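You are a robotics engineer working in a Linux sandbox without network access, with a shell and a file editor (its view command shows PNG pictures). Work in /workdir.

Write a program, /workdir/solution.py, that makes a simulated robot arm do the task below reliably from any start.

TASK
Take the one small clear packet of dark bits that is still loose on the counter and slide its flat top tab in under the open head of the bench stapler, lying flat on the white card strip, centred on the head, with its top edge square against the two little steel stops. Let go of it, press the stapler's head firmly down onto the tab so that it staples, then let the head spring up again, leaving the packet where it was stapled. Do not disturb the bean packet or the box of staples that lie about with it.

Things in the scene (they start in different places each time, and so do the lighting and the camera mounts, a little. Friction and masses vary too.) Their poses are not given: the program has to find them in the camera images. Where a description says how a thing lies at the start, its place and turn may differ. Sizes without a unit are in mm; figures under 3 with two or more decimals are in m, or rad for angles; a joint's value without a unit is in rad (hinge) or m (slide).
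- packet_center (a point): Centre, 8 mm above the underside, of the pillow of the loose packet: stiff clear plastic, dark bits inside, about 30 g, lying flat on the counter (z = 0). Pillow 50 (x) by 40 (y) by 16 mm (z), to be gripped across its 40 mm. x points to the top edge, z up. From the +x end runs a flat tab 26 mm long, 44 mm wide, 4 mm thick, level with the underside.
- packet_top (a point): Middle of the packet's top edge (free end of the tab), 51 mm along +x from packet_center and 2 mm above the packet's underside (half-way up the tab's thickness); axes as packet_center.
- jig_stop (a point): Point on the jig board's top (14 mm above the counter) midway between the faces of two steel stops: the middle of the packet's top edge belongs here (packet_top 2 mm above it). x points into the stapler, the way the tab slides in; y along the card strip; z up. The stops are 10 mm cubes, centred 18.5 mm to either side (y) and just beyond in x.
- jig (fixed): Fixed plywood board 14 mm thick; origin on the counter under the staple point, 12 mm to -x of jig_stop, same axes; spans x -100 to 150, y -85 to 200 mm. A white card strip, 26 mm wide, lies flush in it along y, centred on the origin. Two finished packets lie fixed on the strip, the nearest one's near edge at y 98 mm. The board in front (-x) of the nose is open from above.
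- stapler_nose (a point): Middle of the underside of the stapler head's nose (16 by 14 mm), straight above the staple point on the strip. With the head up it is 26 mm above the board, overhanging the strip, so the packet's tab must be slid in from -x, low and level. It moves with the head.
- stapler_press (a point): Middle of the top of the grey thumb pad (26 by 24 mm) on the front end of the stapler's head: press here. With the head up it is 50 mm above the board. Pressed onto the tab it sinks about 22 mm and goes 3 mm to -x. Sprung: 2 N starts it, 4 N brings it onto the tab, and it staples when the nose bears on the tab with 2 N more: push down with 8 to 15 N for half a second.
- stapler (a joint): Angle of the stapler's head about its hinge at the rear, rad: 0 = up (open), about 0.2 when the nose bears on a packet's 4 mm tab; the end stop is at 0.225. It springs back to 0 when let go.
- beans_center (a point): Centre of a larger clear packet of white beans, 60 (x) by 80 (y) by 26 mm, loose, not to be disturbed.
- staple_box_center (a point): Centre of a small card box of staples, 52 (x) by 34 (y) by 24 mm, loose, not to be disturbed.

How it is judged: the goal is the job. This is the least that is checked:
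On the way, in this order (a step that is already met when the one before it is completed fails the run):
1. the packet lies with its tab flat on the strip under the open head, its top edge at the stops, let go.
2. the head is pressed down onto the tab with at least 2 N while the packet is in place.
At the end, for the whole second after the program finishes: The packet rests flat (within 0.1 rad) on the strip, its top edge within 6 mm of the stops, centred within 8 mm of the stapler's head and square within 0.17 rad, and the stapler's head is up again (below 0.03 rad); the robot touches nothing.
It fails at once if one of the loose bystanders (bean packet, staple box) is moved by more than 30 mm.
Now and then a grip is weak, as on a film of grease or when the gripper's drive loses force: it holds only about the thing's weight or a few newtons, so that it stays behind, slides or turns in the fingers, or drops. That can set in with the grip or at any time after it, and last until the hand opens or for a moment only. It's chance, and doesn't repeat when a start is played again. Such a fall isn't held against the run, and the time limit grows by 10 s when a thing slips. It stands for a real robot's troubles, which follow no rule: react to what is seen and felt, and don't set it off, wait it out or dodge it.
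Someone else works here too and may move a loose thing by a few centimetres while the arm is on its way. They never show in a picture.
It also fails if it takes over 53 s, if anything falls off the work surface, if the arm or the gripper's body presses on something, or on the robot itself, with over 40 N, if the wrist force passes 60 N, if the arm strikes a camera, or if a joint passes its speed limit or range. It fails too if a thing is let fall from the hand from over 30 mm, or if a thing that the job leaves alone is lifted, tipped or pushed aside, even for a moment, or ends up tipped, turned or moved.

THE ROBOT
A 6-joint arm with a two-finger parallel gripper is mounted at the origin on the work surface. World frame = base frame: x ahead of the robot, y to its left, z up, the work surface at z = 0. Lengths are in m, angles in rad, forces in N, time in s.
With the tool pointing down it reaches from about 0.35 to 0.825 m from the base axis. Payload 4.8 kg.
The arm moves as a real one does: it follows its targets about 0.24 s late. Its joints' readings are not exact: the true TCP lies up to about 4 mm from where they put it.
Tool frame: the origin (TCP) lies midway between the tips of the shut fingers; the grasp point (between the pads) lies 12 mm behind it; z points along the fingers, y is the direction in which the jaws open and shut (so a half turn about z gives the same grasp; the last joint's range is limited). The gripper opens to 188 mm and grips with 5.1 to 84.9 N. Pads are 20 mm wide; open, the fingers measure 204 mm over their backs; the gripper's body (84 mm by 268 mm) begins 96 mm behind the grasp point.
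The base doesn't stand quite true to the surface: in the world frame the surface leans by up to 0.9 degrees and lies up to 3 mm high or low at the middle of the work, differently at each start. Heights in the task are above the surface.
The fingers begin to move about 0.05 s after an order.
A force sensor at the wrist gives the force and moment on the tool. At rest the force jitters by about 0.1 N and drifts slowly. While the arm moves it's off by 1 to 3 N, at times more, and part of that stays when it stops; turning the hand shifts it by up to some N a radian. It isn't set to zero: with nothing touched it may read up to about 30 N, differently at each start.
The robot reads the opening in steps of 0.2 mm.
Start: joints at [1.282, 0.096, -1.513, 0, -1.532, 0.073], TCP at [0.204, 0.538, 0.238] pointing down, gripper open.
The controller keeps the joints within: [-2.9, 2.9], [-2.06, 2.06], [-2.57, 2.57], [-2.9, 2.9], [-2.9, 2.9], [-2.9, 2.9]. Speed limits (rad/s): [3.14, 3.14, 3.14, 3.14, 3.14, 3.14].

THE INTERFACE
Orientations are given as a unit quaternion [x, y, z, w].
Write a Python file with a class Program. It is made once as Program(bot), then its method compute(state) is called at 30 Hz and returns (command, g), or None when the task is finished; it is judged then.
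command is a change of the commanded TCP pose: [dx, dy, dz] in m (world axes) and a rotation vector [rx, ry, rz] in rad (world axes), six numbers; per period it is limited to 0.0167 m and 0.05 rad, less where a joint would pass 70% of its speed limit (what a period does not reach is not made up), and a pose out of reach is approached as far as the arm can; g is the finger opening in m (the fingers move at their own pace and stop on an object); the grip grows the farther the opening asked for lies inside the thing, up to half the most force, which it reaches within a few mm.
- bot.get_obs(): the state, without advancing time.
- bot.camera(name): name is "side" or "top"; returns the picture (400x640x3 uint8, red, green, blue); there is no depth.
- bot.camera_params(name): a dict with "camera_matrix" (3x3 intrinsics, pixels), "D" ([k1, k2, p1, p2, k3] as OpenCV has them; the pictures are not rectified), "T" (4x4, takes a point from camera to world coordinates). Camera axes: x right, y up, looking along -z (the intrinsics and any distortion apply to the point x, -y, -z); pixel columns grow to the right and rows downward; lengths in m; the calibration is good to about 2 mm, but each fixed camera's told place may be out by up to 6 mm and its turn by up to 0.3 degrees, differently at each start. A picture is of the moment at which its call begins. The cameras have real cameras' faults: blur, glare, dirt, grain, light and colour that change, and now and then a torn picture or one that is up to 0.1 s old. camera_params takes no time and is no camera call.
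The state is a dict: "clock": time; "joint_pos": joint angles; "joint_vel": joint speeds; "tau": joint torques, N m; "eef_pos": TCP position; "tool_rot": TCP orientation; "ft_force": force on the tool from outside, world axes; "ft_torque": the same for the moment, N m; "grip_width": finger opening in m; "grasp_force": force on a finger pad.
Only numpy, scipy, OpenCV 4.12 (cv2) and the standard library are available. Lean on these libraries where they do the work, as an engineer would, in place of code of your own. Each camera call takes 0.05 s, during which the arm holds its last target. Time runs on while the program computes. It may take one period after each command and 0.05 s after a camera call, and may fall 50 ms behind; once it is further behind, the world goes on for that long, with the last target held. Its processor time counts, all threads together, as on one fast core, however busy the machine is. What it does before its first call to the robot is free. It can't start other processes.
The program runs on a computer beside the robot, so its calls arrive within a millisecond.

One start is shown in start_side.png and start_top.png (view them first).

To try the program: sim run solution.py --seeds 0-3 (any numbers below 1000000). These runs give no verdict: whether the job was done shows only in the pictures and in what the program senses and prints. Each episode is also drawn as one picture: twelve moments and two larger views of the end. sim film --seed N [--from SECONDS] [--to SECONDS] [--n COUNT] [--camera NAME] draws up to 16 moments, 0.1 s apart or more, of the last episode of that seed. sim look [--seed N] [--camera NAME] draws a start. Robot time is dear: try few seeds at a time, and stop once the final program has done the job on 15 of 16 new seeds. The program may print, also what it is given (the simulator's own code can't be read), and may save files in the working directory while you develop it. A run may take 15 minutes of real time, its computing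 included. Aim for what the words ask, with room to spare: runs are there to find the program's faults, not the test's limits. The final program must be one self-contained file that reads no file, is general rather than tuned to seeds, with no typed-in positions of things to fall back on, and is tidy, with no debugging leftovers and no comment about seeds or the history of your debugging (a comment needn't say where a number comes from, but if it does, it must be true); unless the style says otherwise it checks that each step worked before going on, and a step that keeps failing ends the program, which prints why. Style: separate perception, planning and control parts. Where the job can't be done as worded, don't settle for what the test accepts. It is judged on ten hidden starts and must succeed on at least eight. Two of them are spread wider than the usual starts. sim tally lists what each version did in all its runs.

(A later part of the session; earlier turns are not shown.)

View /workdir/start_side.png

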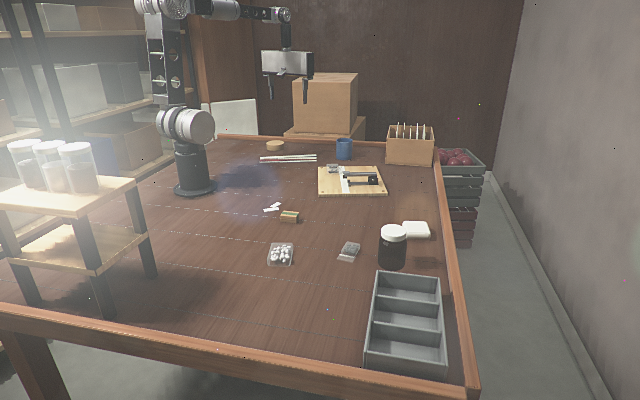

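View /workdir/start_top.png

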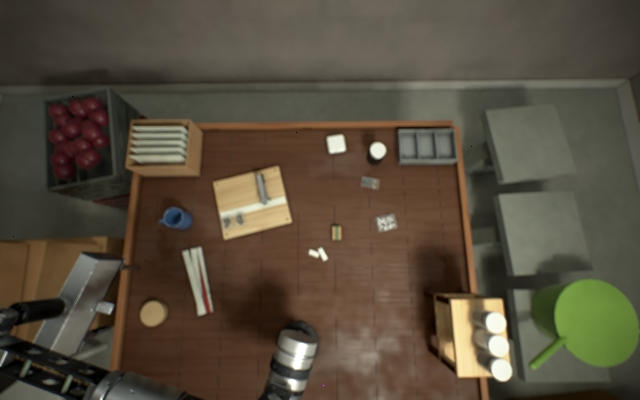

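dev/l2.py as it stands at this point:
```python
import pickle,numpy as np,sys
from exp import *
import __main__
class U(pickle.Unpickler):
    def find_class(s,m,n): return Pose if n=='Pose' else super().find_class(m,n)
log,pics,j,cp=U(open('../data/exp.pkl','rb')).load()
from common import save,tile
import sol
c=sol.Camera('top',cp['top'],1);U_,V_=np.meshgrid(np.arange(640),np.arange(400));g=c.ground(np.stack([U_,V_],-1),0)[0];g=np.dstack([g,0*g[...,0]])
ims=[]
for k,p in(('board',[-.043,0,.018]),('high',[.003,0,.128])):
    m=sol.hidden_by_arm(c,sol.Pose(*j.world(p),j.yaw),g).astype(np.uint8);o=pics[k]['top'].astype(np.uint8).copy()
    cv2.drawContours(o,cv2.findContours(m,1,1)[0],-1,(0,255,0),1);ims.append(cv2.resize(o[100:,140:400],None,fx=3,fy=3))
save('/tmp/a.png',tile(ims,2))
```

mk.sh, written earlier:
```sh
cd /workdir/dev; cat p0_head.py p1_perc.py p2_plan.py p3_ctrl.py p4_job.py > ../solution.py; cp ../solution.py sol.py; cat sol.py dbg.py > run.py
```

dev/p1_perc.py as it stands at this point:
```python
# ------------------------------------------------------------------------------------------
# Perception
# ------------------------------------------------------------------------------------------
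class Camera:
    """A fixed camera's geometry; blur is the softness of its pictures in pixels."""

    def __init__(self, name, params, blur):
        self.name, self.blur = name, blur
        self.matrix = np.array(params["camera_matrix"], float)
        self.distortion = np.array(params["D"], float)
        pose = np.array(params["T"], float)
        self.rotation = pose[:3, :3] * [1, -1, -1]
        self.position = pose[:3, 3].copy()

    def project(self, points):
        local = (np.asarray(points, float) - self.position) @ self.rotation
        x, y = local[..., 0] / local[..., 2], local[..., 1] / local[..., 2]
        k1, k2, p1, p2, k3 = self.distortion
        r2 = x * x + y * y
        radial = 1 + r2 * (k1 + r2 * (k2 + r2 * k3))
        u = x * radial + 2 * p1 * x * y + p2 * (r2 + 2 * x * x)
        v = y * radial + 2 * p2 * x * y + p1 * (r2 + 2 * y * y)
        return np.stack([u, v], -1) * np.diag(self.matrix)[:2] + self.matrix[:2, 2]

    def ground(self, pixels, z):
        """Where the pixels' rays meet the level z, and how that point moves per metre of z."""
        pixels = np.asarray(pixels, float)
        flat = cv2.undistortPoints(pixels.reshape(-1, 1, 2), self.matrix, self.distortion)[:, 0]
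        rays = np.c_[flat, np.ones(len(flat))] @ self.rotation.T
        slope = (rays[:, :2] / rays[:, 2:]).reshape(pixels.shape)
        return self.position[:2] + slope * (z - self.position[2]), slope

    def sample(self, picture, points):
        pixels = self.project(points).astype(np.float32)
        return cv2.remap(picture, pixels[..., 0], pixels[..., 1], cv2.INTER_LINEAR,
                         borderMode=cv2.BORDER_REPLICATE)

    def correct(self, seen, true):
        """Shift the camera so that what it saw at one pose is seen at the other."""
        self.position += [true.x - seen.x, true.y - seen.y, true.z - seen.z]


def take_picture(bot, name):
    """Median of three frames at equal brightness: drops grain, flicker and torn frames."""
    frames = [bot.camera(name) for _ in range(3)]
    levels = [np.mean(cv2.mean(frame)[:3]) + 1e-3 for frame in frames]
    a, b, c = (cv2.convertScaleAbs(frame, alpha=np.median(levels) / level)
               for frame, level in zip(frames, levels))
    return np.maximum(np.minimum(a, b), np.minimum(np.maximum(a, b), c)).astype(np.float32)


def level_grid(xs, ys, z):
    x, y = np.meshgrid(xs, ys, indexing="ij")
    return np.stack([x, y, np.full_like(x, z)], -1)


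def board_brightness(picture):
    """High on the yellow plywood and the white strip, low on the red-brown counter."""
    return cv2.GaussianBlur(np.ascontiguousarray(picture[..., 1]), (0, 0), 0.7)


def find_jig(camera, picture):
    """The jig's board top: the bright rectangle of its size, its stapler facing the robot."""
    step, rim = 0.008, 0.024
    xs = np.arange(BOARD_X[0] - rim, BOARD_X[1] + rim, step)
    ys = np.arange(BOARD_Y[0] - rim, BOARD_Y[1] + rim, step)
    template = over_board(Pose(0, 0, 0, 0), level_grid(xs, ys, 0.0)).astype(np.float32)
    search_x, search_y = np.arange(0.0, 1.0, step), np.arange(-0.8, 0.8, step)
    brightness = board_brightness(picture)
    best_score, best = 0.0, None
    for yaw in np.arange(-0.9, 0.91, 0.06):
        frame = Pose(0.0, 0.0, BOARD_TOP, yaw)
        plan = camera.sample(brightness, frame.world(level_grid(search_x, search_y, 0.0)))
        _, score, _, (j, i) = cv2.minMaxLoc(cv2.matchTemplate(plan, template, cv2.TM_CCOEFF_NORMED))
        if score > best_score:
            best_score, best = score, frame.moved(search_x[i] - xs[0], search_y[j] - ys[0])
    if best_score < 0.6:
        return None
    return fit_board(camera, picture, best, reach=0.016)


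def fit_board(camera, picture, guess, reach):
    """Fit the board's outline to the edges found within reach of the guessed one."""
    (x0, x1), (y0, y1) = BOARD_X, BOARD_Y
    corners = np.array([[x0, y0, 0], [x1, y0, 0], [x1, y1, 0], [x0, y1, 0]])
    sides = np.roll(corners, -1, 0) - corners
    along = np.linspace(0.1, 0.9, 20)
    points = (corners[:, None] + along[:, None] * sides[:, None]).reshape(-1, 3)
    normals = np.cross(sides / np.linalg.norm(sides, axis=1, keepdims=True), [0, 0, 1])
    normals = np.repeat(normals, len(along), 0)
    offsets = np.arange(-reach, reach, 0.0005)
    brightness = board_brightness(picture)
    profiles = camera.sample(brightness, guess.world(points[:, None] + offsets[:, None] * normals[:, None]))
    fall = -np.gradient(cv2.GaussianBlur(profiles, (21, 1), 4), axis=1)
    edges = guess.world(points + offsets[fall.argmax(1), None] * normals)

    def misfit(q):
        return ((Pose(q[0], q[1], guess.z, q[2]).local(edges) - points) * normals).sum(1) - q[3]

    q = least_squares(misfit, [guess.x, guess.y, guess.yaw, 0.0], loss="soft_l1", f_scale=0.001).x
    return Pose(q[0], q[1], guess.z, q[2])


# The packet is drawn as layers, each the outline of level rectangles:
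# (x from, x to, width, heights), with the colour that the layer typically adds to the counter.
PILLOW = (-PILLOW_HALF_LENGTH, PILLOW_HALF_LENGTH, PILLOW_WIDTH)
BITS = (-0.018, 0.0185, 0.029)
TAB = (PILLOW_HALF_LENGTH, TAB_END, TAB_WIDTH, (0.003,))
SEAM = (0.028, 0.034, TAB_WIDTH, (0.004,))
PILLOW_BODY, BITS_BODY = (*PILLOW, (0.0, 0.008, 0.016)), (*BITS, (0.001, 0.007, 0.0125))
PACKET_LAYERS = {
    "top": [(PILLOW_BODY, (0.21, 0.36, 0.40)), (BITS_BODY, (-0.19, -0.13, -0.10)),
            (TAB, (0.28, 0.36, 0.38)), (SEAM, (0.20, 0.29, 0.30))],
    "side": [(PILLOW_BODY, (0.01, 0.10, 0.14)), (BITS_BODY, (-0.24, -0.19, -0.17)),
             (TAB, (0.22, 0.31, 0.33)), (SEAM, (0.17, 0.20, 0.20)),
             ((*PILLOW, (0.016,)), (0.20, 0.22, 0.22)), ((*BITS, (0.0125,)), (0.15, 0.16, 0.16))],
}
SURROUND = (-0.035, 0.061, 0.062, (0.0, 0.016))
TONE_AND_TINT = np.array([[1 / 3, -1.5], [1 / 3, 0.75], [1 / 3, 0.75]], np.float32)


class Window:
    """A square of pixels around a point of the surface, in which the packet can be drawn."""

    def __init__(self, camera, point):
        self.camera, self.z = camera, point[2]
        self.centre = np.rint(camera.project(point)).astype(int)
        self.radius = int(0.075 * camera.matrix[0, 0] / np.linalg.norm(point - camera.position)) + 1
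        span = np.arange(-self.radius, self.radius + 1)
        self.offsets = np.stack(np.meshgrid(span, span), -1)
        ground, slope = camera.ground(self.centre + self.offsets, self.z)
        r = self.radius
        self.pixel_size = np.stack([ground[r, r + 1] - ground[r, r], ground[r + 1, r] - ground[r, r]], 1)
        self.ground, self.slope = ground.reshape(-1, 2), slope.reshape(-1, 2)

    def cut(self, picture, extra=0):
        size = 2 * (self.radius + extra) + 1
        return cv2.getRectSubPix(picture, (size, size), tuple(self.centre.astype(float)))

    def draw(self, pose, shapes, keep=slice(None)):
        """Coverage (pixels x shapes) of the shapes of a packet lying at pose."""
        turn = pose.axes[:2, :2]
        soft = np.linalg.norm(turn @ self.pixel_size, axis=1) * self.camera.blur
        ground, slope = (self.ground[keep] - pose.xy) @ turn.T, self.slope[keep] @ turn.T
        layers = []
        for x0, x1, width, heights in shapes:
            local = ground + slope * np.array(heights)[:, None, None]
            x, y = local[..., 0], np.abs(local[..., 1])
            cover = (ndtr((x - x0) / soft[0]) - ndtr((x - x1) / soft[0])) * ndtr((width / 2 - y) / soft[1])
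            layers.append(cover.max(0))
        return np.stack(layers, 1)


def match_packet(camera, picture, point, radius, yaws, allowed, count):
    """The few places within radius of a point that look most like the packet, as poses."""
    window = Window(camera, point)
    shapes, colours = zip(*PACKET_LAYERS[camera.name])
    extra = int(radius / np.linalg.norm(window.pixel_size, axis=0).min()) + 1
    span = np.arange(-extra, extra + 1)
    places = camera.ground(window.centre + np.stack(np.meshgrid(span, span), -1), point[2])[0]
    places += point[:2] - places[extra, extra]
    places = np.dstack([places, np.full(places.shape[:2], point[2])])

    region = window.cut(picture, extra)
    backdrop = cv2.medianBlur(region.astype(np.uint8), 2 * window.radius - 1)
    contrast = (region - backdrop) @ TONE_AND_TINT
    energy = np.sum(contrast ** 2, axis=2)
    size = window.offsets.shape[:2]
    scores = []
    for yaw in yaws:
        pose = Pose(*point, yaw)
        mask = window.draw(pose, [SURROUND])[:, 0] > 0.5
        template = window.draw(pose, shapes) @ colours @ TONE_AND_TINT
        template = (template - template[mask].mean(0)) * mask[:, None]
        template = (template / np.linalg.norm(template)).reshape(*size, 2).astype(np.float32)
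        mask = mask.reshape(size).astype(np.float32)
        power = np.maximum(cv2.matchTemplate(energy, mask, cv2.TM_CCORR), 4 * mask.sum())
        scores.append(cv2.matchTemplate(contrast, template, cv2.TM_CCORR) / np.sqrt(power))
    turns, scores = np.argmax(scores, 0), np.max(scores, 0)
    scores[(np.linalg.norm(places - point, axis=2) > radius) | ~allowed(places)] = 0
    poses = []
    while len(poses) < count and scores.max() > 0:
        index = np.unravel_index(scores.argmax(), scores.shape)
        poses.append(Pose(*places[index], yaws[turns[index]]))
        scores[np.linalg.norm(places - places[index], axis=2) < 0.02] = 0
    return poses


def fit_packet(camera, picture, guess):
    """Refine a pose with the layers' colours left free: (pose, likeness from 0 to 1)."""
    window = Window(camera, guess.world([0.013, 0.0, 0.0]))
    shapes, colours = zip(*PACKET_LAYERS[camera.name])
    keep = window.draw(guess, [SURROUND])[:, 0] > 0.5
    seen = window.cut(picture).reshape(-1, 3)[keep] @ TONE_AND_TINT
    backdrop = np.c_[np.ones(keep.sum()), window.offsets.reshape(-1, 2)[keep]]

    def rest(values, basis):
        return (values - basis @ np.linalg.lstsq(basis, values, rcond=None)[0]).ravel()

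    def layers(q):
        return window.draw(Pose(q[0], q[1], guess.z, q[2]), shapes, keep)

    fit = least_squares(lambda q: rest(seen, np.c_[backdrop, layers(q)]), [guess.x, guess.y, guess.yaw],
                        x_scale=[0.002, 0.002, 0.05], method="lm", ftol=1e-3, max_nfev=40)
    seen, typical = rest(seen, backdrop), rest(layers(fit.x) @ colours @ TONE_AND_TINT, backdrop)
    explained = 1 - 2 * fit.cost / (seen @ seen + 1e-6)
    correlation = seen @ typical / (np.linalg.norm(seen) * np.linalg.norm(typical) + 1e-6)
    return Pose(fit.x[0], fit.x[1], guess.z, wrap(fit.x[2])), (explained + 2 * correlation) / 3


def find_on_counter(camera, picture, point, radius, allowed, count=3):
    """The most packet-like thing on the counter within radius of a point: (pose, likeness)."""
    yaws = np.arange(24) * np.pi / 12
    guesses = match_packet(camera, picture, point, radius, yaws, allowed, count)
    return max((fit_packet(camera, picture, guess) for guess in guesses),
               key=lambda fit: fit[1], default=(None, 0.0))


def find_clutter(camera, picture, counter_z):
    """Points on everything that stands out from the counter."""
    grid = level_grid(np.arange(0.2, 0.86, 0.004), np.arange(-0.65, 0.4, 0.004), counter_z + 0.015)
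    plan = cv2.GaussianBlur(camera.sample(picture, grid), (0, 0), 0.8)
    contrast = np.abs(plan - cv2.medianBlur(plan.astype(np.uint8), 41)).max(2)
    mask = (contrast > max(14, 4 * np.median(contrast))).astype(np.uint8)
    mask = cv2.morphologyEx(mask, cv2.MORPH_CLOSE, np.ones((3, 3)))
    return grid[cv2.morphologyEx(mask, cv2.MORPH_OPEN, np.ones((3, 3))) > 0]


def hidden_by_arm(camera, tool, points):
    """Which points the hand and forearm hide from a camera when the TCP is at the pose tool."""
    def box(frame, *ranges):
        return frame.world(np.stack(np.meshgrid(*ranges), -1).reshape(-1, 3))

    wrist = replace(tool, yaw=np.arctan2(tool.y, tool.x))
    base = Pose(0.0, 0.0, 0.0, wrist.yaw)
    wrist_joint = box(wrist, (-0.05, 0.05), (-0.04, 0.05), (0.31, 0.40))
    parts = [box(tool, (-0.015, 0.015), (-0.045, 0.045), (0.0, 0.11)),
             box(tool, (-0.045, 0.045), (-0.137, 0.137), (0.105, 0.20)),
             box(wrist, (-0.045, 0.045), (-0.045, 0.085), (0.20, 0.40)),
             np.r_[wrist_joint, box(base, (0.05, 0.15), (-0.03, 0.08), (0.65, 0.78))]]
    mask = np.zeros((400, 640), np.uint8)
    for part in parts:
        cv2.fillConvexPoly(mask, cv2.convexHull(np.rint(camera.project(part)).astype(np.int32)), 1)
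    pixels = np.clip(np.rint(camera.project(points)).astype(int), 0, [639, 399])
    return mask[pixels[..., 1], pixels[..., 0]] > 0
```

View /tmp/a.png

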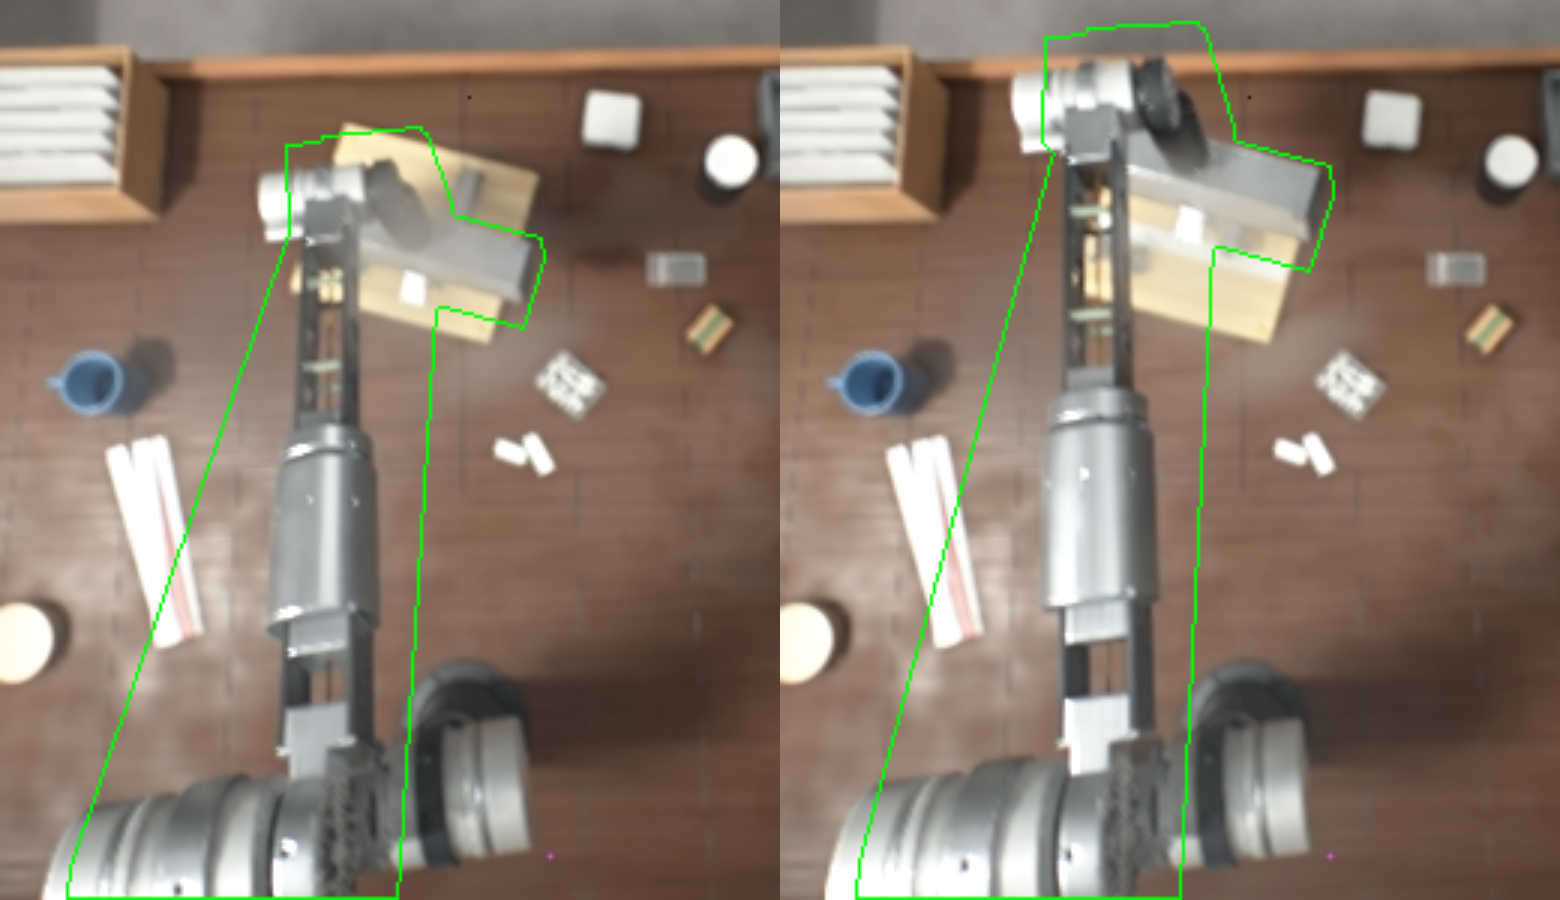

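```bash
cd /workdir/dev; python3 - <<'E'
s=open('p1_perc.py').read()
s=s.replace("box(wrist, (-0.05, 0.05), (-0.04, 0.05), (0.31, 0.40))","box(wrist, (-0.04, 0.04), (0.025, 0.115), (0.31, 0.39))")
s=s.replace("box(wrist, (-0.045, 0.045), (-0.045, 0.085), (0.20, 0.40))","box(wrist, (-0.035, 0.035), (-0.03, 0.04), (0.20, 0.39))")
s=s.replace("(0.05, 0.15), (-0.03, 0.08), (0.65, 0.78)","(0.05, 0.15), (0.0, 0.08), (0.65, 0.75)")
open('p1_perc.py','w').write(s)
E
sh mk.sh; python3 l2.py; cd ..; sim run dev/run.py --seeds 0-1
```

View /tmp/a.png

```text
seed 0: stopped at 53.00 s: out of time (53.0 s, 0.43 s of it while the program computed)
  peaks (forces smoothed over 0.04 s; joint_speed as a share of its limit): {'wrist_N': 28.88, 'joint_speed': 0.6}
  printed:
    /workdir/data/r21722652046.pkl
    [  5.8 s] jig felt [-14.1  -3.2   6.7] mm from where it was seen
    [  6.5 s] survey Pose(x=np.float64(0.5787911072877652), y=np.float64(-0.30705610620029006), z=np.float64(0.006736172863688742), yaw=np.float64(1.507956338577598)) 0.97
    [  7.4 s] again Pose(x=np.float64(0.5787623745608592), y=np.float64(-0.3069960715359432), z=np.float64(0.006736172863688742), yaw=np.float64(1.5077985529150357)) 0.96
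    [  7.4 s] side Pose(x=np.float64(0.5905993103116678), y=np.float64(-0.3171969134485878), z=np.float64(0.006736172863688742), yaw=np.float64(1.5300212077343565)) 0.85
    [  9.4 s] side Pose(x=np.float64(0.5787477934304783), y=np.float64(-0.30693266335747077), z=np.float64(0.006736172863688742), yaw=np.float64(1.5350716353445826)) 0.86
    [ 17.8 s] set down 3.3264445304026155e-05 tip -6.812870133544695e-05
    [ 18.5 s] slide [-4.00646063e-02  1.13010368e-03 -1.90124789e-05]
    [ 26.0 s] set down 0.00015135495946174554 tip -0.00021786300780157752
    [ 29.1 s] slide None
    [ 36.9 s] set down 0.00013553952303297506 tip -0.00022194489124772315
    [ 37.6 s] slide [-3.92066332e-02  2.30554283e-04 -9.47863417e-06]
    [ 44.9 s] set down 0.00016229083299104663 tip -0.0002562491976113093
    [ 48.0 s] slide None
seed 1: ran (47.43 s, 0.33 s of it while the program computed)
  peaks (forces smoothed over 0.04 s; joint_speed as a share of its limit): {'wrist_N': 20.25, 'joint_speed': 0.38}
  printed:
    /workdir/data/r21722517819.pkl
    [  5.2 s] jig felt [-14.1  -9.5   2.8] mm from where it was seen
    [  6.0 s] survey Pose(x=np.float64(0.46957624562884226), y=np.float64(-0.07523503647695352), z=np.float64(0.0028304042546496936), yaw=np.float64(-2.787361234993467)) 0.92
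    [  6.7 s] again Pose(x=np.float64(0.46932360685109753), y=np.float64(-0.07504458664249586), z=np.float64(0.0028304042546496936), yaw=np.float64(-2.786298685256874)) 0.96
    [  6.7 s] side Pose(x=np.float64(0.49131013346927854), y=np.float64(-0.08559290957648183), z=np.float64(0.0028304042546496936), yaw=np.float64(-2.8569984866004763)) 0.84
    [  9.5 s] side Pose(x=np.float64(0.4692556323728365), y=np.float64(-0.0750372780624), z=np.float64(0.0028304042546496936), yaw=np.float64(-2.858559792686009)) 0.84
    [ 13.6 s] the packet slipped or was obstructed on the way
    [ 14.2 s] set down -0.013854286211813107 tip -0.00011607025490569314
    [ 16.0 s] again Pose(x=np.float64(0.4657130606942422), y=np.float64(-0.07237356755471547), z=np.float64(0.0028304042546496936), yaw=np.float64(-2.8072590920525418)) 0.97
    [ 16.0 s] side Pose(x=np.float64(0.46593210059789786), y=np.float64(-0.07182962039464258), z=np.float64(0.0028304042546496936), yaw=np.float64(-2.8494105276374704)) 0.85
    [ 17.0 s] side Pose(x=np.float64(0.46571710557803647), y=np.float64(-0.0724195371131825), z=np.float64(0.0028304042546496936), yaw=np.float64(-2.8472424264731266)) 0.84
    [ 21.1 s] the packet slipped or was obstructed on the way
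    [ 21.7 s] set down -0.013795831039932949 tip -9.99163522432938e-05
    [ 23.5 s] again Pose(x=np.float64(0.46734923784471943), y=np.float64(-0.06859416815481711), z=np.float64(0.0028304042546496936), yaw=np.float64(-2.859232989934096)) 0.95
    [ 23.5 s] side Pose(x=np.float64(0.46683849681896017), y=np.float64(-0.06930935950794839), z=np.float64(0.0028304042546496936), yaw=np.float64(-2.9009782343532784)) 0.85
    [ 24.5 s] side Pose(x=np.float64(0.4673635424567071), y=np.float64(-0.06857872755841905), z=np.float64(0.0028304042546496936), yaw=np.float64(-2.896733881607168)) 0.86
    [ 28.7 s] the packet slipped or was obstructed on the way
    [ 29.3 s] set down -0.013816026142221742 tip -0.00011227063367471798
    [ 31.0 s] again Pose(x=np.float64(0.4675017827724333), y=np.float64(-0.07190196749635445), z=np.float64(0.0028304042546496936), yaw=np.float64(-2.8287259720306697)) 0.95
    [ 31.0 s] side Pose(x=np.float64(0.46733387154851175), y=np.float64(-0.0710420478736817), z=np.float64(0.0028304042546496936), yaw=np.float64(-2.8629638836079963)) 0.85
    [ 32.0 s] side Pose(x=np.float64(0.4675419871743274), y=np.float64(-0.07193232326428123), z=np.float64(0.0028304042546496936), yaw=np.float64(-2.863827257011147)) 0.85
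    [ 36.2 s] the packet slipped or was obstructed on the way
    [ 36.8 s] set down -0.013764725650561868 tip -0.0001228324527404387
    [ 38.5 s] again Pose(x=np.float64(0.4663241362110247), y=np.float64(-0.07402970182244868), z=np.float64(0.0028304042546496936), yaw=np.float64(-2.808475222580875)) 0.96
    [ 38.5 s] side Pose(x=np.float64(0.4668919319561413), y=np.float64(-0.07470003036414744), z=np.float64(0.0028304042546496936), yaw=np.float64(-2.849223546573878)) 0.85
    [ 39.5 s] side Pose(x=np.float64(0.4665002822919859), y=np.float64(-0.07447122221013107), z=np.float64(0.0028304042546496936), yaw=np.float64(-2.8533488424532836)) 0.84
    [ 43.5 s] the packet slipped or was obstructed on the way
    [ 44.1 s] set down -0.013798603270465256 tip -9.319231779776962e-05
    [ 45.8 s] again Pose(x=np.float64(0.46686839510162653), y=np.float64(-0.07636706715682527), z=np.float64(0.0028304042546496936), yaw=np.float64(-2.770249508947403)) 0.96
    [ 45.8 s] side Pose(x=np.float64(0.4668185005537694), y=np.float64(-0.07662735094166812), z=np.float64(0.0028304042546496936), yaw=np.float64(-2.8326545005159467)) 0.85
    [ 45.8 s] giving up: the packet is not at the stops after 5 attempts
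seed 0 drawn, picture: /workdir/pics/film_27_0.png
seed 1 drawn, picture: /workdir/pics/film_27_1.png
2 run
```

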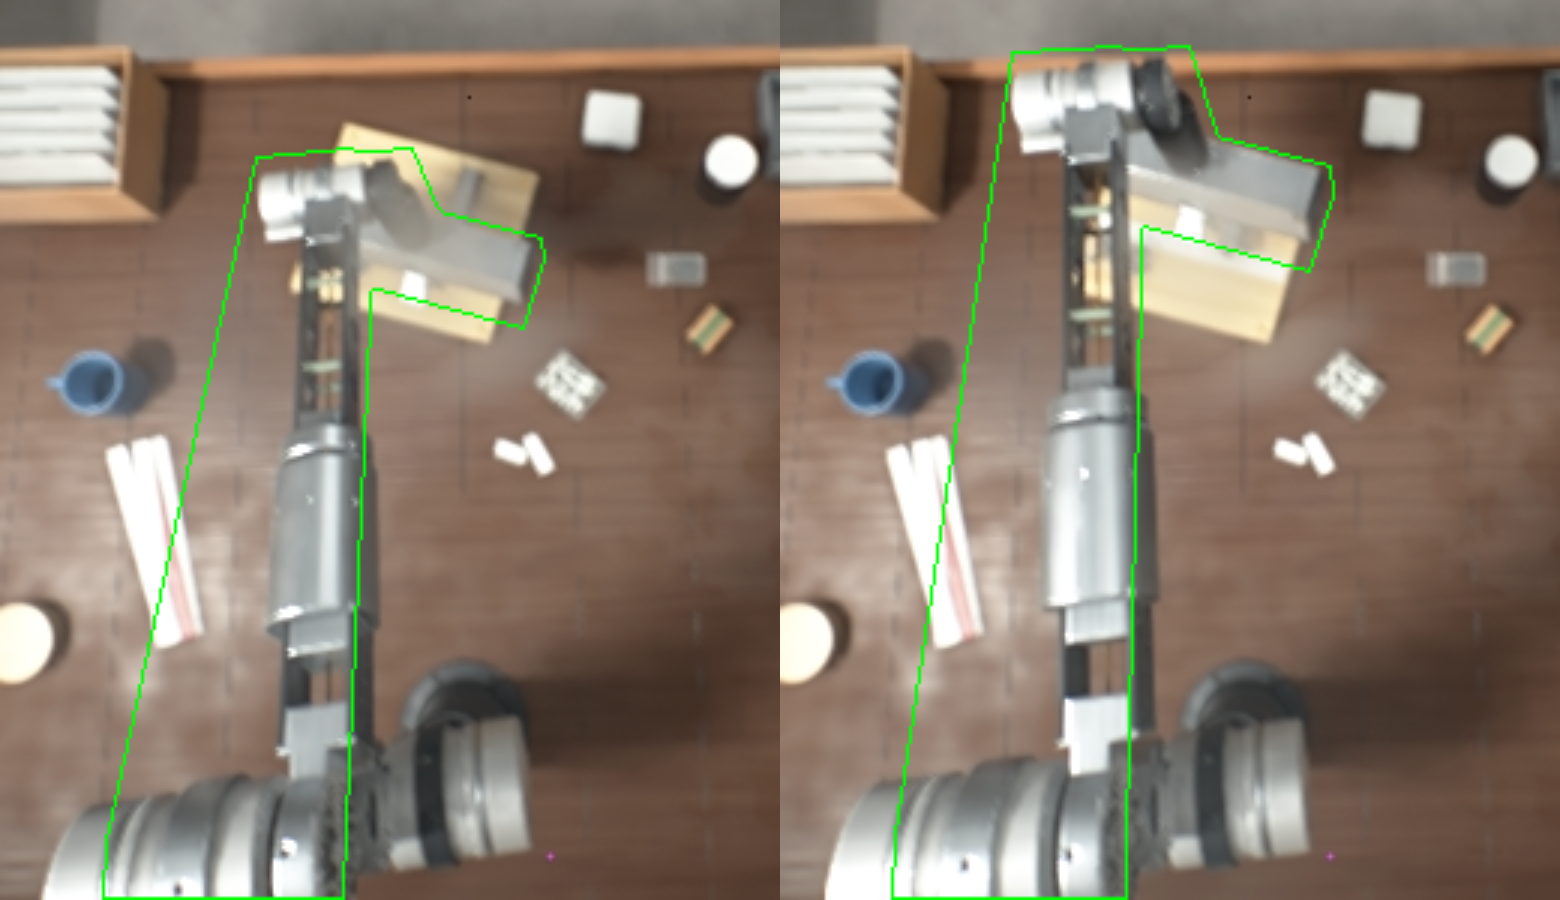

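```bash
cd /workdir/dev; cat > lg.py <<'E'
import pickle,numpy as np,sys
from sol import Pose
log,pics,j,cp=pickle.load(open('../data/r%s.pkl'%sys.argv[1],'rb'));j=Pose(*j)
t0,t1,n=float(sys.argv[2]),float(sys.argv[3]),int(sys.argv[4])
np.set_printoptions(precision=1,suppress=True,linewidth=170)
f0=None
for k,(t,st,c,g) in enumerate(log):
    if t0<=st['clock']<=t1 and k%n==0:
        if f0 is None:f0=st['ft_force']
        print('%.2f'%st['clock'],j.local(c)*1e3,j.local(st['eef_pos'])*1e3,j.axes@(st['ft_force']-f0),'%.1f %.1f %.1f'%(g*1e3,st['grip_width']*1e3,st['grasp_force']),'/'.join(t.split('/')[-2:]))
E
python3 lg.py 21722652046 2.4 6.8 2; python3 lg.py 21722652046 11.2 19 3; echo;  python3 lg.py 21722517819 11.5 14.6 2
```

```text
2.42 [ 8.1  3.2 46.5] [ 7.2  3.4 82. ] [0. 0. 0.] 64.0 63.9 0.0 feel_jig/move
2.48 [ 8.1  3.2 37.2] [10.5  3.8 76.9] [0.8 0.3 1.5] 64.0 63.9 0.0 feel_jig/move
2.55 [ 8.1  3.2 29.9] [11.3  3.7 68.9] [0.  0.5 1. ] 64.0 63.9 0.0 feel_jig/move
2.62 [ 8.1  3.2 25.3] [11.   3.3 59.5] [0.  0.4 0.3] 64.0 63.9 0.0 feel_jig/move
2.68 [ 8.1  3.2 23.3] [10.6  2.9 50.5] [-0.1  0.5 -0.3] 64.0 63.9 0.0 feel_jig/move
2.75 [ 8.1  3.2 23.3] [10.2  2.6 42.7] [-0.   1.2 -0.6] 64.0 63.9 0.0 settle/wait
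2.82 [ 8.1  3.2 23.3] [ 9.9  2.4 36.7] [ 0.2  0.6 -0.1] 64.0 63.9 0.0 settle/wait
2.88 [ 8.1  3.2 23.3] [ 9.8  2.2 32.8] [0.2 0.1 0.2] 64.0 63.9 0.0 settle/wait
2.95 [ 8.1  3.2 23.3] [ 9.9  2.1 30.4] [0.3 0.8 0.6] 64.0 63.9 0.0 settle/wait
3.02 [ 8.1  3.2 23.3] [ 9.9  2.1 28.9] [-0.1 -0.1  0.9] 64.0 63.9 0.0 feel_jig/settle
3.08 [ 8.1  3.2 23.3] [ 9.9  2.  28. ] [0.4 0.9 0.4] 64.0 63.9 0.0 feel_jig/settle
3.15 [ 9.9  2.  27.5] [ 9.9  2.  27.5] [0.4 0.6 0. ] 62.5 63.9 0.0 feel_jig/pinch
3.22 [ 9.9  2.  27.5] [ 9.9  1.9 27.1] [0.3 0.4 0.7] 59.5 63.5 0.0 feel_jig/pinch
3.28 [ 9.9  2.  27.5] [ 9.9  1.9 26.9] [0.  0.5 0.7] 56.5 61.4 0.0 feel_jig/pinch
3.35 [ 9.9  2.  27.5] [ 9.8  1.9 26.7] [0.2 0.5 0.9] 53.5 58.4 0.0 feel_jig/pinch
3.42 [ 9.9  2.  27.5] [ 9.8  1.9 26.6] [0.2 0.6 0.6] 50.5 55.5 0.0 feel_jig/pinch
3.48 [ 9.9  2.  27.5] [ 9.8  1.8 26.5] [-0.   0.5  0.7] 47.5 52.5 0.0 feel_jig/pinch
3.55 [ 9.9  2.  27.5] [ 9.8  1.8 26.5] [0.2 0.5 0.8] 44.5 49.6 0.0 feel_jig/pinch
3.62 [ 9.9  2.  27.5] [ 9.8  1.8 26.5] [-0.1  0.6  0.7] 41.5 46.6 0.0 feel_jig/pinch
3.68 [ 9.9  2.  27.5] [ 9.7  1.8 26.4] [0.  0.7 0.6] 38.5 43.7 0.0 feel_jig/pinch
3.75 [ 9.9  2.  27.5] [ 9.7  1.8 26.4] [0.1 0.6 0.4] 35.5 40.5 0.0 feel_jig/pinch
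3.82 [ 9.9  2.  27.5] [ 9.7  1.8 26.4] [0.1 0.8 0.7] 32.5 37.6 0.0 feel_jig/pinch
3.88 [ 9.9  2.  27.5] [ 9.7  1.8 26.4] [0.  0.5 0.6] 29.5 34.6 0.0 feel_jig/pinch
3.95 [ 9.9  2.  27.5] [ 9.7  1.8 26.4] [0.  0.6 0.6] 26.5 31.6 0.0 feel_jig/pinch
4.02 [ 9.9  2.  27.5] [ 9.7  1.8 26.4] [-0.3  0.6  0.6] 23.5 28.7 0.0 feel_jig/pinch
4.08 [ 9.5  1.9 26.5] [ 9.6  0.8 26.4] [ 1.3 -3.4  0.5] 36.0 25.5 1.0 feel_jig/move
4.15 [ 7.7  1.4 21.7] [ 9.6  0.  26.4] [ 1.5 -3.1  1. ] 36.0 24.5 0.0 feel_jig/move
4.22 [ 5.4  0.8 15.9] [ 8.9  2.4 26.1] [-0.3  2.6  1.1] 36.0 32.5 0.0 feel_jig/move
4.28 [ 3.2  0.3 10.1] [ 8.8  4.2 24.6] [1.5 0.5 0.7] 36.0 35.0 0.0 feel_jig/move
4.35 [2.1 0.  7.3] [ 6.9  5.4 21.7] [0.1 0.8 0.5] 36.0 35.9 0.0 feel_jig/move
4.42 [2.1 0.  7.3] [ 5.7  3.9 17.9] [-0.6  0.9  0.7] 36.0 35.9 0.0 feel_jig/wait
4.48 [2.1 0.  7.3] [ 4.3  2.3 13.9] [-0.   0.6  0.2] 36.0 36.1 0.0 feel_jig/wait
4.55 [2.1 0.  7.3] [ 3.   1.5 10.8] [0.  1.1 0. ] 36.0 36.1 0.0 feel_jig/wait
4.62 [2.1 0.  7.3] [2.5 1.  8.9] [-0.2  0.2  0.3] 36.0 36.1 0.0 feel_jig/wait
4.68 [2.1 0.  6.7] [2.3 0.6 7.9] [-0.4 -0.1  0.9] 36.0 36.1 0.0 feel_jig/probe
4.75 [2.1 0.  5.5] [2.2 0.3 7.2] [-0.   0.2  1. ] 36.0 36.1 0.0 feel_jig/probe
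4.82 [2.1 0.  4.3] [2.2 0.2 6.8] [-0.   0.5  0.5] 36.0 36.1 0.0 feel_jig/probe
4.88 [2.1 0.  3.1] [2.2 0.1 6.2] [0.2 0.5 0.9] 36.0 36.1 0.0 feel_jig/probe
4.95 [2.1 0.  1.9] [ 2.1 -0.1  5.1] [0.  0.8 0.5] 36.0 36.1 0.0 feel_jig/probe
5.02 [2.1 0.  0.7] [ 2.  -0.1  4.1] [0.  0.3 0.6] 36.0 36.1 0.0 feel_jig/probe
5.08 [ 2.1  0.  -0.5] [ 1.9 -0.1  2.9] [0.1 0.5 0.5] 36.0 36.1 0.0 feel_jig/probe
5.15 [ 2.1  0.  -1.7] [ 1.9 -0.1  1.8] [-0.6  0.1  0.3] 36.0 36.1 0.0 feel_jig/probe
5.22 [ 2.1  0.  -2.9] [ 1.9 -0.1  0.7] [0.3 0.1 1. ] 36.0 36.1 0.0 feel_jig/probe
5.28 [ 2.1  0.  -4.1] [ 2.  -0.2  0.1] [0.2 0.1 2.4] 36.0 36.1 0.0 feel_jig/probe
5.35 [ 2.  -0.2  4. ] [ 2.  -0.2 -0. ] [-0.3  0.7  9.3] 36.0 36.1 4.1 feel_jig/wait
5.42 [ 2.  -0.2  4. ] [ 2.  -0.2 -0. ] [-0.3  0.5 10.3] 36.0 36.1 4.9 feel_jig/wait
5.48 [ 2.  -0.2  4. ] [ 2.  -0.2 -0.1] [-0.3  0.4 10.6] 36.0 36.1 5.0 feel_jig/wait
5.55 [ 2.  -0.2  4. ] [ 2.  -0.2 -0.1] [-0.   0.3 10.7] 36.0 36.1 4.8 feel_jig/wait
5.62 [ 2.  -0.2  4. ] [ 2.  -0.2 -0.1] [-0.3  0.5 10.6] 36.0 36.1 4.8 feel_jig/wait
5.68 [ 2.  -0.2  4. ] [ 2.  -0.2 -0. ] [-0.   0.4 10.5] 36.0 36.1 4.8 feel_jig/wait
5.75 [-2.  -0.2 -0.1] [ 2.  -0.2 -0.1] [-0.1  0.4 10.2] 36.0 36.1 4.8 probe/halt
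5.82 [-2.  -0.2 -0.1] [ 2.  -0.2 -0. ] [ 0.   0.7 10.4] 50.0 36.1 4.8 feel_jig/wait
5.88 [-2.  -0.2 -0.1] [ 2.  -2.7  0.1] [ 0.8 -2.6 11.2] 50.0 41.1 4.7 feel_jig/wait
5.95 [-2.  -0.2  2.6] [ 1.8 -6.1  0.1] [ 1.1 -1.2 13.3] 50.0 47.9 6.1 rise/move
6.02 [-2.  -0.2  8.9] [ 2.  -6.8  0.2] [ 1.1 -2.6 13. ] 50.0 49.4 6.1 rise/move
6.08 [-2.  -0.2 18.7] [ 1.8 -7.   0.1] [ 0.5 -1.1 10.3] 50.0 49.8 5.0 rise/move
6.15 [-2.  -0.2 31.2] [ 1.6 -6.3  0.2] [ 1.9 -2.6  1.7] 50.0 50.0 0.1 rise/move
6.22 [-2.  -0.2 43.7] [-1.9 -5.1  2.2] [-1.   1.2 -0.7] 50.0 50.0 0.0 rise/move
6.28 [-2.  -0.2 56.2] [-4.2 -5.   8. ] [-1.7  0.6 -0.7] 50.0 50.0 0.0 rise/move
6.35 [-2.  -0.2 66.1] [-5.2 -4.7 17.6] [-0.5 -0.7  0.6] 50.0 50.0 0.0 rise/move
6.42 [-2.  -0.2 72.3] [-4.2 -3.5 29.6] [-1.5  0.7 -0.2] 50.0 50.0 0.0 rise/move
6.48 [-2.  -0.2 75. ] [-2.6 -2.1 41.7] [-0.7 -0.2  1.1] 50.0 50.0 0.0 rise/move
11.23 [  72.4 -320.1   -3.1] [  72.3 -320.1    1.7] [0. 0. 0.] 68.0 67.9 0.0 grip/probe
11.33 [  72.4 -320.1   -5.3] [  72.3 -320.2   -0.5] [-0.2 -0.7 -0.1] 68.0 67.9 0.0 grip/probe
11.43 [  72.4 -320.1   -7.5] [  72.3 -320.3   -2.7] [ 0.4 -0.3 -0.3] 68.0 67.9 0.0 grip/probe
11.53 [  72.4 -320.1   -9.7] [  72.3 -320.3   -4.9] [ 0.1 -0.6  0.3] 68.0 67.9 0.0 grip/probe
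11.63 [  72.4 -320.1  -11.9] [  72.3 -320.3   -7.1] [ 0.1 -0.7  0.9] 68.0 67.9 0.0 grip/probe
11.73 [  72.4 -320.1  -14.1] [  72.3 -320.3   -9.3] [ 1.  -0.5  0.2] 68.0 67.9 0.0 grip/probe
11.83 [  72.4 -320.1  -16.3] [  72.3 -320.3  -11.5] [ 0.2 -0.6 -0.1] 68.0 67.9 0.0 grip/probe
11.93 [  72.4 -320.1  -18.5] [  72.3 -320.3  -13.7] [ 1.1 -0.4  0.2] 68.0 67.9 0.0 grip/probe
12.03 [  72.4 -320.1  -20.7] [  72.3 -320.3  -15.9] [ 0.5 -0.8 -0.3] 68.0 67.9 0.0 grip/probe
12.13 [  72.3 -320.3  -14.6] [  72.3 -320.3  -16.6] [-0.3 -0.1  7.4] 68.0 67.9 3.6 grip/wait
12.23 [  72.3 -320.3  -14.6] [  72.3 -320.3  -16.6] [-0.4  0.1  7.9] 68.0 67.9 4.0 grip/wait
12.33 [  72.3 -320.3  -14.6] [  72.3 -320.3  -16.6] [-0.2  0.2  7.9] 68.0 67.9 3.8 grip/wait
12.43 [  72.3 -320.3  -14.6] [  72.3 -320.3  -16.6] [-0.6  0.1  7.7] 28.0 67.9 3.8 set_fingers/wait
12.53 [  72.3 -320.3  -14.6] [  73.6 -320.4  -16.7] [-0.2  1.7  4.4] 28.0 56.5 1.0 grip/set_fingers
12.63 [  72.3 -320.3  -14.6] [  73.7 -320.5  -16.7] [ 1.4 -0.8  8.1] 28.0 39.9 45.2 grip/set_fingers
12.73 [  72.3 -320.3  -14.6] [  73.7 -320.5  -16.7] [ 1.7 -0.2  5.3] 28.0 39.9 44.0 grip/wait
12.83 [  72.3 -320.3  -11.3] [  73.7 -320.5  -16.7] [ 2.  -0.2  5.4] 28.0 39.9 44.0 carry/move
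12.93 [  72.3 -320.3   -3.2] [  73.6 -320.5  -16.7] [ 3.4 -0.6  4. ] 28.0 39.9 43.2 carry/move
13.03 [  72.3 -320.3    8.2] [  70.6 -320.1  -16.4] [ 1.3 -0.9  0.7] 28.0 39.9 42.2 carry/move
13.13 [  72.3 -320.3   19.6] [  65.2 -319.4  -12.5] [-0.2 -0.5 -0.7] 28.0 39.9 42.1 carry/move
13.23 [  72.3 -320.3   27.7] [  66.8 -319.6   -2.2] [ 0.3 -0.2 -0.9] 28.0 39.9 42.1 carry/move
13.33 [  72.3 -320.3   31. ] [  70.8 -320.1    9.7] [ 0.4 -0.3  0.1] 28.0 39.9 42.1 carry/move
13.43 [  67.1 -313.7   31. ] [  73.2 -320.4   19.1] [ 0.1 -0.1  1.1] 28.0 39.9 42.1 carry/move
13.53 [  54.  -297.2   31. ] [  71.9 -320.2   24.7] [-0.3  0.6 -1.6] 28.0 39.9 42.1 carry/move
13.63 [  35.8 -274.1   31. ] [  69.7 -319.3   30.4] [ 1.9 -1.   0.1] 28.0 39.9 42.1 carry/move
13.73 [  17.6 -251.1   31. ] [  58.6 -310.8   31.9] [ 0.2  0.4 -0.2] 28.0 39.9 42.1 carry/move
13.83 [  -0.7 -228.    31. ] [  45.6 -292.3   32.9] [ 0.  -2.3  0.1] 28.0 39.9 42.1 carry/move
13.93 [ -18.9 -205.    31. ] [  30.1 -271.5   33.6] [-0.  -1.3  0. ] 28.0 39.9 42.1 carry/move
14.03 [ -37.1 -181.9   31. ] [  13.4 -249.    34. ] [-0.1 -0.3  0.5] 28.0 39.9 42.1 carry/move
14.13 [ -55.4 -158.8   31. ] [  -3.9 -225.9   34.2] [ 0.7 -0.2 -0.3] 28.0 39.9 42.1 carry/move
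14.23 [ -73.6 -135.8   31. ] [ -21.6 -202.6   34.4] [ 0.8 -0.4 -0.8] 28.0 39.9 42.1 carry/move
14.33 [ -91.8 -112.7   31. ] [ -39.4 -179.1   34.5] [ 1.5 -0.1  0.9] 28.0 39.9 42.1 carry/move
14.43 [-109.   -89.6   31. ] [ -57.2 -155.6   34.5] [ 1.3  0.  -1.9] 28.0 39.9 42.1 carry/move
14.53 [-114.4  -65.9   31. ] [ -75.1 -132.1   34.5] [2.  0.2 0.4] 28.0 39.9 42.1 carry/move
14.63 [-105.3  -41.4   31. ] [ -92.9 -108.4   34.6] [ 2.  -1.6 -0.8] 28.0 39.9 42.1 carry/move
14.73 [-90.3 -17.7  31. ] [-102.2  -82.8   34.3] [-0.5  1.5  1. ] 28.0 39.9 42.1 carry/move
14.83 [-81.3  -3.5  31. ] [-102.8  -60.9   33.8] [-1.3 -1.1 -1. ] 28.0 39.9 42.1 carry/move
14.93 [-79.  -0.  31.] [-95.4 -39.3  34.3] [ 1.9 -0.9 -0.4] 28.0 39.9 42.1 settle/wait
15.03 [-79.  -0.  31.] [-85.5 -21.6  34.4] [ 4.  -0.1 -0.2] 28.0 39.9 42.1 settle/wait
15.13 [-79.  -0.  31.] [-81.3 -11.9  34.2] [ 1.3 -0.7 -0.5] 28.0 39.9 42.1 settle/wait
15.23 [-79.  -0.  31.] [-79.   -6.9  34.1] [ 2.7 -1.2 -0.3] 28.0 39.9 42.1 carry/settle
15.33 [-79.  -0.  31.] [-78.4  -4.2  33. ] [ 2.1 -1.1 -0.6] 28.0 39.9 42.1 carry/settle
15.43 [-79.  -0.  31.] [-78.4  -2.7  31.8] [ 2.3 -1.4 -0.4] 28.0 39.9 42.1 carry/settle
15.53 [-79.  -0.  31.] [-78.6  -1.8  31. ] [ 2.1 -1.7 -0.4] 28.0 39.9 42.1 carry/settle
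15.63 [-78.9  -0.5  30.9] [-78.8  -1.2  30.5] [ 2.8 -1.7 -0.3] 28.0 39.9 42.1 carry/move
15.73 [-79.    0.   29.5] [-79.   -0.5  30.2] [ 2.7 -1.2 -0.2] 28.0 39.9 42.1 set_down/probe
15.83 [-79.    0.   27.3] [-79.2   0.3  30.1] [ 2.4 -1.   0. ] 28.0 39.9 42.1 set_down/probe
15.93 [-79.    0.   25.1] [-79.6   0.6  29.4] [ 2.2 -1.  -0.1] 28.0 39.9 42.1 set_down/probe
16.03 [-79.    0.   22.9] [-79.    1.2  28.4] [ 2.5 -1.4  0.1] 28.0 39.9 42.1 set_down/probe
16.13 [-79.    0.   20.7] [-78.    1.8  27.2] [ 2.1 -1.4 -0.3] 28.0 39.9 42.1 set_down/probe
16.23 [-79.    0.   18.5] [-77.3   2.2  25.7] [ 2.5 -1.2  0. ] 28.0 39.9 42.1 set_down/probe
16.33 [-79.    0.   16.3] [-78.2   1.8  22.7] [ 2.1 -1.5  0. ] 28.0 39.9 42.1 set_down/probe
16.43 [-79.    0.   14.1] [-78.7   1.5  20. ] [ 2.  -2.3 -0.1] 28.0 39.9 42.1 set_down/probe
16.53 [-79.    0.   11.9] [-79.    1.4  17.5] [ 2.  -1.3  0.1] 28.0 39.9 42.1 set_down/probe
16.63 [-79.    0.    9.7] [-79.2   1.3  15.1] [ 2.2 -1.3 -0.2] 28.0 39.9 42.1 set_down/probe
16.73 [-79.    0.    7.5] [-79.3   1.2  12.8] [ 2.1 -0.9  0. ] 28.0 39.9 42.1 set_down/probe
16.83 [-79.    0.    5.3] [-79.4   1.2  10.5] [ 2.3 -1.2 -0.3] 28.0 39.9 42.1 set_down/probe
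16.93 [-79.    0.    3.1] [-79.4   1.2   8.3] [ 2.9 -1.7 -0.2] 28.0 39.9 42.1 set_down/probe
17.03 [-79.    0.    0.9] [-79.4   1.2   6.1] [ 2.2 -1.6  0.5] 28.0 39.9 42.1 set_down/probe
17.13 [-79.    0.   -1.3] [-79.4   1.1   3.9] [ 2.2 -1.3  0.5] 28.0 39.9 42.1 set_down/probe
17.23 [-79.    0.   -3.5] [-79.4   1.1   1.6] [ 2.4 -1.8  0. ] 28.0 39.9 42.1 set_down/probe
17.33 [-79.    0.   -5.7] [-79.4   1.1   0.1] [ 1.9 -1.5  2. ] 28.0 39.9 42.1 set_down/probe
17.43 [-79.3   1.1   1.2] [-79.3   1.1  -0.1] [ 1.7 -1.6 14.4] 28.0 39.9 48.8 set_down/wait
17.53 [-79.3   1.1   1.2] [-79.3   1.1  -0.1] [ 2.3 -2.7 13.5] 28.0 39.9 48.9 set_down/wait
17.63 [-79.3   1.1   1.2] [-79.3   1.1  -0.1] [ 2.2 -2.6 13.7] 28.0 39.9 48.8 set_down/wait
17.73 [-79.3   1.1   1.2] [-79.4   1.1  -0.1] [ 2.3 -2.5 13.4] 28.0 39.9 48.7 set_down/wait
17.83 [-78.8   1.1   1.2] [-79.4   1.1  -0.1] [ 2.1 -2.5 13.6] 28.0 39.9 48.6 slide_in/move
17.93 [-76.5   1.    1.2] [-79.4   1.1  -0.1] [ 2.3 -2.4 13.9] 28.0 39.9 48.6 slide_in/move
18.03 [-72.7   0.9   1.2] [-79.4   1.1  -0.1] [ 2.2 -2.6 12.2] 28.0 39.9 48.0 slide_in/move
18.13 [-68.8   0.7   1.2] [-79.3   1.1  -0. ] [ 1.9 -2.5  9.7] 28.0 39.9 47.4 slide_in/move
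18.23 [-72.6   0.9   0.6] [-79.1   1.1  -0. ] [-3.1 -4.2 14.2] 28.0 39.9 50.0 probe/halt
18.33 [-79.1   1.1  -0. ] [-78.9   1.1   0. ] [-7.1 -5.5 19.9] 28.0 39.9 52.8 slide_in/wait
18.43 [-79.1   1.1  -0. ] [-79.    1.1   0. ] [-5.1 -5.1 19.4] 28.0 39.9 52.8 slide_in/wait
18.53 [-79.1   1.1  -0. ] [-79.1   1.1  -0. ] [-0.2 -3.5 16.7] 60.0 39.9 51.1 set_fingers/wait
18.63 [-79.1   1.1  -0. ] [-79.   -4.3   0.2] [ -5.7 -13.   23.7] 60.0 51.3 11.6 deliver/set_fingers
18.73 [-79.1   1.1  -0. ] [-78.9  -7.3   0.4] [ -3.9 -10.7  23.8] 60.0 58.9 12.1 deliver/set_fingers
18.83 [-79.1   1.1   5.3] [-78.9  -7.7   0.4] [ -1.2 -13.2  20.9] 60.0 59.7 10.4 rise/move
18.93 [-79.1   1.1  18.7] [-79.   -7.6   0.5] [  1.2 -13.3  13.9] 60.0 59.9 7.1 rise/move

11.53 [ -58.4 -243.8   -6.7] [ -58.5 -244.    -1.9] [0. 0. 0.] 68.0 67.9 0.0 grip/probe
11.60 [ -58.4 -243.8   -8.2] [ -58.5 -244.    -3.3] [-0.3  0.9 -0.1] 68.0 67.9 0.0 grip/probe
11.67 [ -58.4 -243.8   -9.7] [ -58.5 -244.    -4.8] [-0.5  0.1 -0.4] 68.0 67.9 0.0 grip/probe
11.73 [ -58.4 -243.8  -11.1] [ -58.5 -244.    -6.3] [-0.   0.3 -0.3] 68.0 67.9 0.0 grip/probe
11.80 [ -58.4 -243.8  -12.6] [ -58.5 -244.    -7.7] [-0.1  0.6 -0.2] 68.0 67.9 0.0 grip/probe
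11.87 [ -58.4 -243.8  -14.1] [ -58.5 -244.    -9.2] [-0.4  0.5  0.1] 68.0 67.9 0.0 grip/probe
11.93 [ -58.4 -243.8  -15.5] [ -58.5 -244.   -10.7] [0.1 0.2 0.2] 68.0 67.9 0.0 grip/probe
12.00 [ -58.4 -243.8  -17. ] [ -58.5 -244.   -12.1] [ 0.3 -0.2 -0.4] 68.0 67.9 0.0 grip/probe
12.07 [ -58.4 -243.8  -18.5] [ -58.5 -244.   -13.6] [ 0.1  0.2 -0.1] 68.0 67.9 0.0 grip/probe
12.13 [ -58.5 -244.   -11.9] [ -58.1 -244.   -14. ] [-1.5  2.   9.4] 68.0 67.9 4.5 grip/wait
12.20 [ -58.5 -244.   -11.9] [ -58.2 -244.   -14. ] [-2.4  1.7 14.9] 68.0 67.9 7.6 grip/wait
12.27 [ -58.5 -244.   -11.9] [ -58.1 -244.   -14. ] [-2.6  1.4 14.8] 68.0 67.9 7.5 grip/wait
12.33 [ -58.5 -244.   -11.9] [ -58.2 -244.   -14. ] [-2.7  1.3 15.1] 68.0 67.9 7.5 grip/wait
12.40 [ -58.5 -244.   -11.9] [ -58.1 -244.   -14. ] [-2.4  2.  15.3] 68.0 67.9 7.6 grip/wait
12.47 [ -58.5 -244.   -11.9] [ -58.2 -244.   -14. ] [-1.8  1.8 14.8] 28.0 67.9 7.3 set_fingers/wait
12.53 [ -58.5 -244.   -11.9] [ -58.  -242.9  -14. ] [-2.4  3.7 15.8] 28.0 62.9 7.8 grip/set_fingers
12.60 [ -58.5 -244.   -11.9] [ -57.  -240.1  -14.1] [-1.1  8.4 15.3] 28.0 49.4 7.6 grip/set_fingers
12.67 [ -58.5 -244.   -11.9] [ -56.9 -241.6  -14. ] [ 1.   2.3 12.1] 28.0 41.4 47.5 grip/set_fingers
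12.73 [ -58.5 -244.   -11.9] [ -57.  -241.4  -14. ] [ 0.1  0.4 12.3] 28.0 41.1 48.3 grip/wait
12.80 [ -58.5 -244.   -11.3] [ -57.  -241.4  -14. ] [ 0.4  0.6 12.6] 28.0 41.1 48.3 carry/move
12.87 [ -58.5 -244.    -8.5] [ -56.9 -241.4  -14. ] [ 0.3  0.8 11.9] 28.0 39.9 11.8 carry/move
12.93 [ -58.5 -244.    -3.5] [ -56.9 -241.4  -14. ] [ 0.4  1.  11.9] 28.0 40.1 6.6 carry/move
13.00 [ -58.5 -244.     3.7] [ -56.9 -241.4  -14. ] [0.5 0.2 9.1] 28.0 40.1 4.7 carry/move
13.07 [ -57.8 -242.6   -3.1] [ -57.1 -241.3  -13.8] [ 0.3  0.3 -0.5] 28.0 40.1 0.1 carry/halt
13.13 [ -57.1 -241.3  -13.8] [ -58.6 -241.   -11.4] [0.2 1.1 0.3] 28.0 40.1 0.2 settle/wait
13.20 [ -57.1 -241.3  -13.8] [ -60.4 -240.5   -8.7] [-0.5  0.6  2.4] 28.0 40.1 0.3 settle/wait
13.27 [ -57.1 -241.3  -13.8] [ -60.8 -240.3   -9.3] [-1.9  1.9 -0.4] 28.0 40.1 0.6 settle/wait
13.33 [ -57.1 -241.3  -13.8] [ -58.1 -241.3   -9.1] [0.7 0.4 0.5] 28.0 40.1 1.0 settle/wait
13.40 [ -57.1 -241.3  -13.8] [ -56.9 -241.6  -10. ] [-0.   0.5  0. ] 28.0 40.1 1.0 settle/wait
13.47 [ -57.1 -241.3  -13.8] [ -56.8 -241.7  -10.9] [-0.3  0.6  0.4] 28.0 40.1 1.0 carry/settle
13.53 [ -57.1 -241.3  -13.8] [ -56.3 -241.9  -11.7] [-0.   0.8  0.3] 28.0 40.1 1.0 carry/settle
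13.60 [ -57.1 -241.3  -13.8] [ -56.1 -241.9  -12.3] [-0.1  0.6  0. ] 28.0 40.1 1.0 carry/settle
13.67 [ -57.1 -241.3  -15.3] [ -55.9 -242.   -12.7] [0.3 0.7 0.1] 28.0 40.1 1.0 set_down/probe
13.73 [ -57.1 -241.3  -16.7] [ -56.  -242.   -13.2] [0.1 0.6 0.2] 28.0 40.1 1.1 set_down/probe
13.80 [ -56.3 -241.9  -12.8] [ -56.3 -241.9  -14. ] [-0.6  1.   5.1] 28.0 40.1 4.3 probe/halt
13.87 [ -56.3 -241.9  -12.8] [ -55.8 -242.1  -14. ] [0.4 1.1 8.3] 28.0 40.1 4.4 set_down/wait
13.93 [ -56.3 -241.9  -12.8] [ -55.7 -242.4  -14. ] [0.1 0.8 8.8] 28.0 40.5 4.5 set_down/wait
14.00 [ -56.3 -241.9  -12.8] [ -55.7 -242.4  -14. ] [0.3 0.7 8.9] 28.0 40.5 4.6 set_down/wait
14.07 [ -56.3 -241.9  -12.8] [ -55.7 -242.3  -14. ] [-0.   0.8  9.1] 28.0 40.5 4.6 set_down/wait
14.13 [ -56.3 -241.9  -12.8] [ -55.7 -242.3  -14. ] [-0.1  1.2  8.8] 28.0 40.5 4.6 set_down/wait
14.20 [ -56.3 -241.9  -12.8] [ -55.7 -242.4  -14. ] [0.3 0.9 8.8] 28.0 40.5 4.6 set_down/wait
14.27 [ -56.3 -241.9  -12.8] [ -55.7 -242.4  -14. ] [0.2 0.7 8.8] 60.0 40.5 4.6 set_fingers/wait
14.33 [ -56.3 -241.9  -12.8] [ -55.4 -244.6  -13.8] [-0.6 -1.8  8. ] 60.0 45.6 4.0 deliver/set_fingers
14.40 [ -56.3 -241.9  -12.8] [ -55.  -249.4  -13.6] [ 0.6 -2.8  7.8] 60.0 55.9 4.1 deliver/set_fingers
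14.47 [ -56.3 -241.9  -12.8] [ -54.9 -248.4  -13.7] [-0.5 -1.  10.5] 60.0 58.9 6.3 deliver/set_fingers
14.53 [ -56.3 -241.9  -11.9] [ -54.7 -248.8  -13.6] [ 0.7 -1.7  7.2] 60.0 59.7 3.8 rise/move
14.60 [ -56.3 -241.9   -7.4] [ -54.8 -248.9  -13.6] [ 0.6 -1.9  7.3] 60.0 59.9 3.8 rise/move
```

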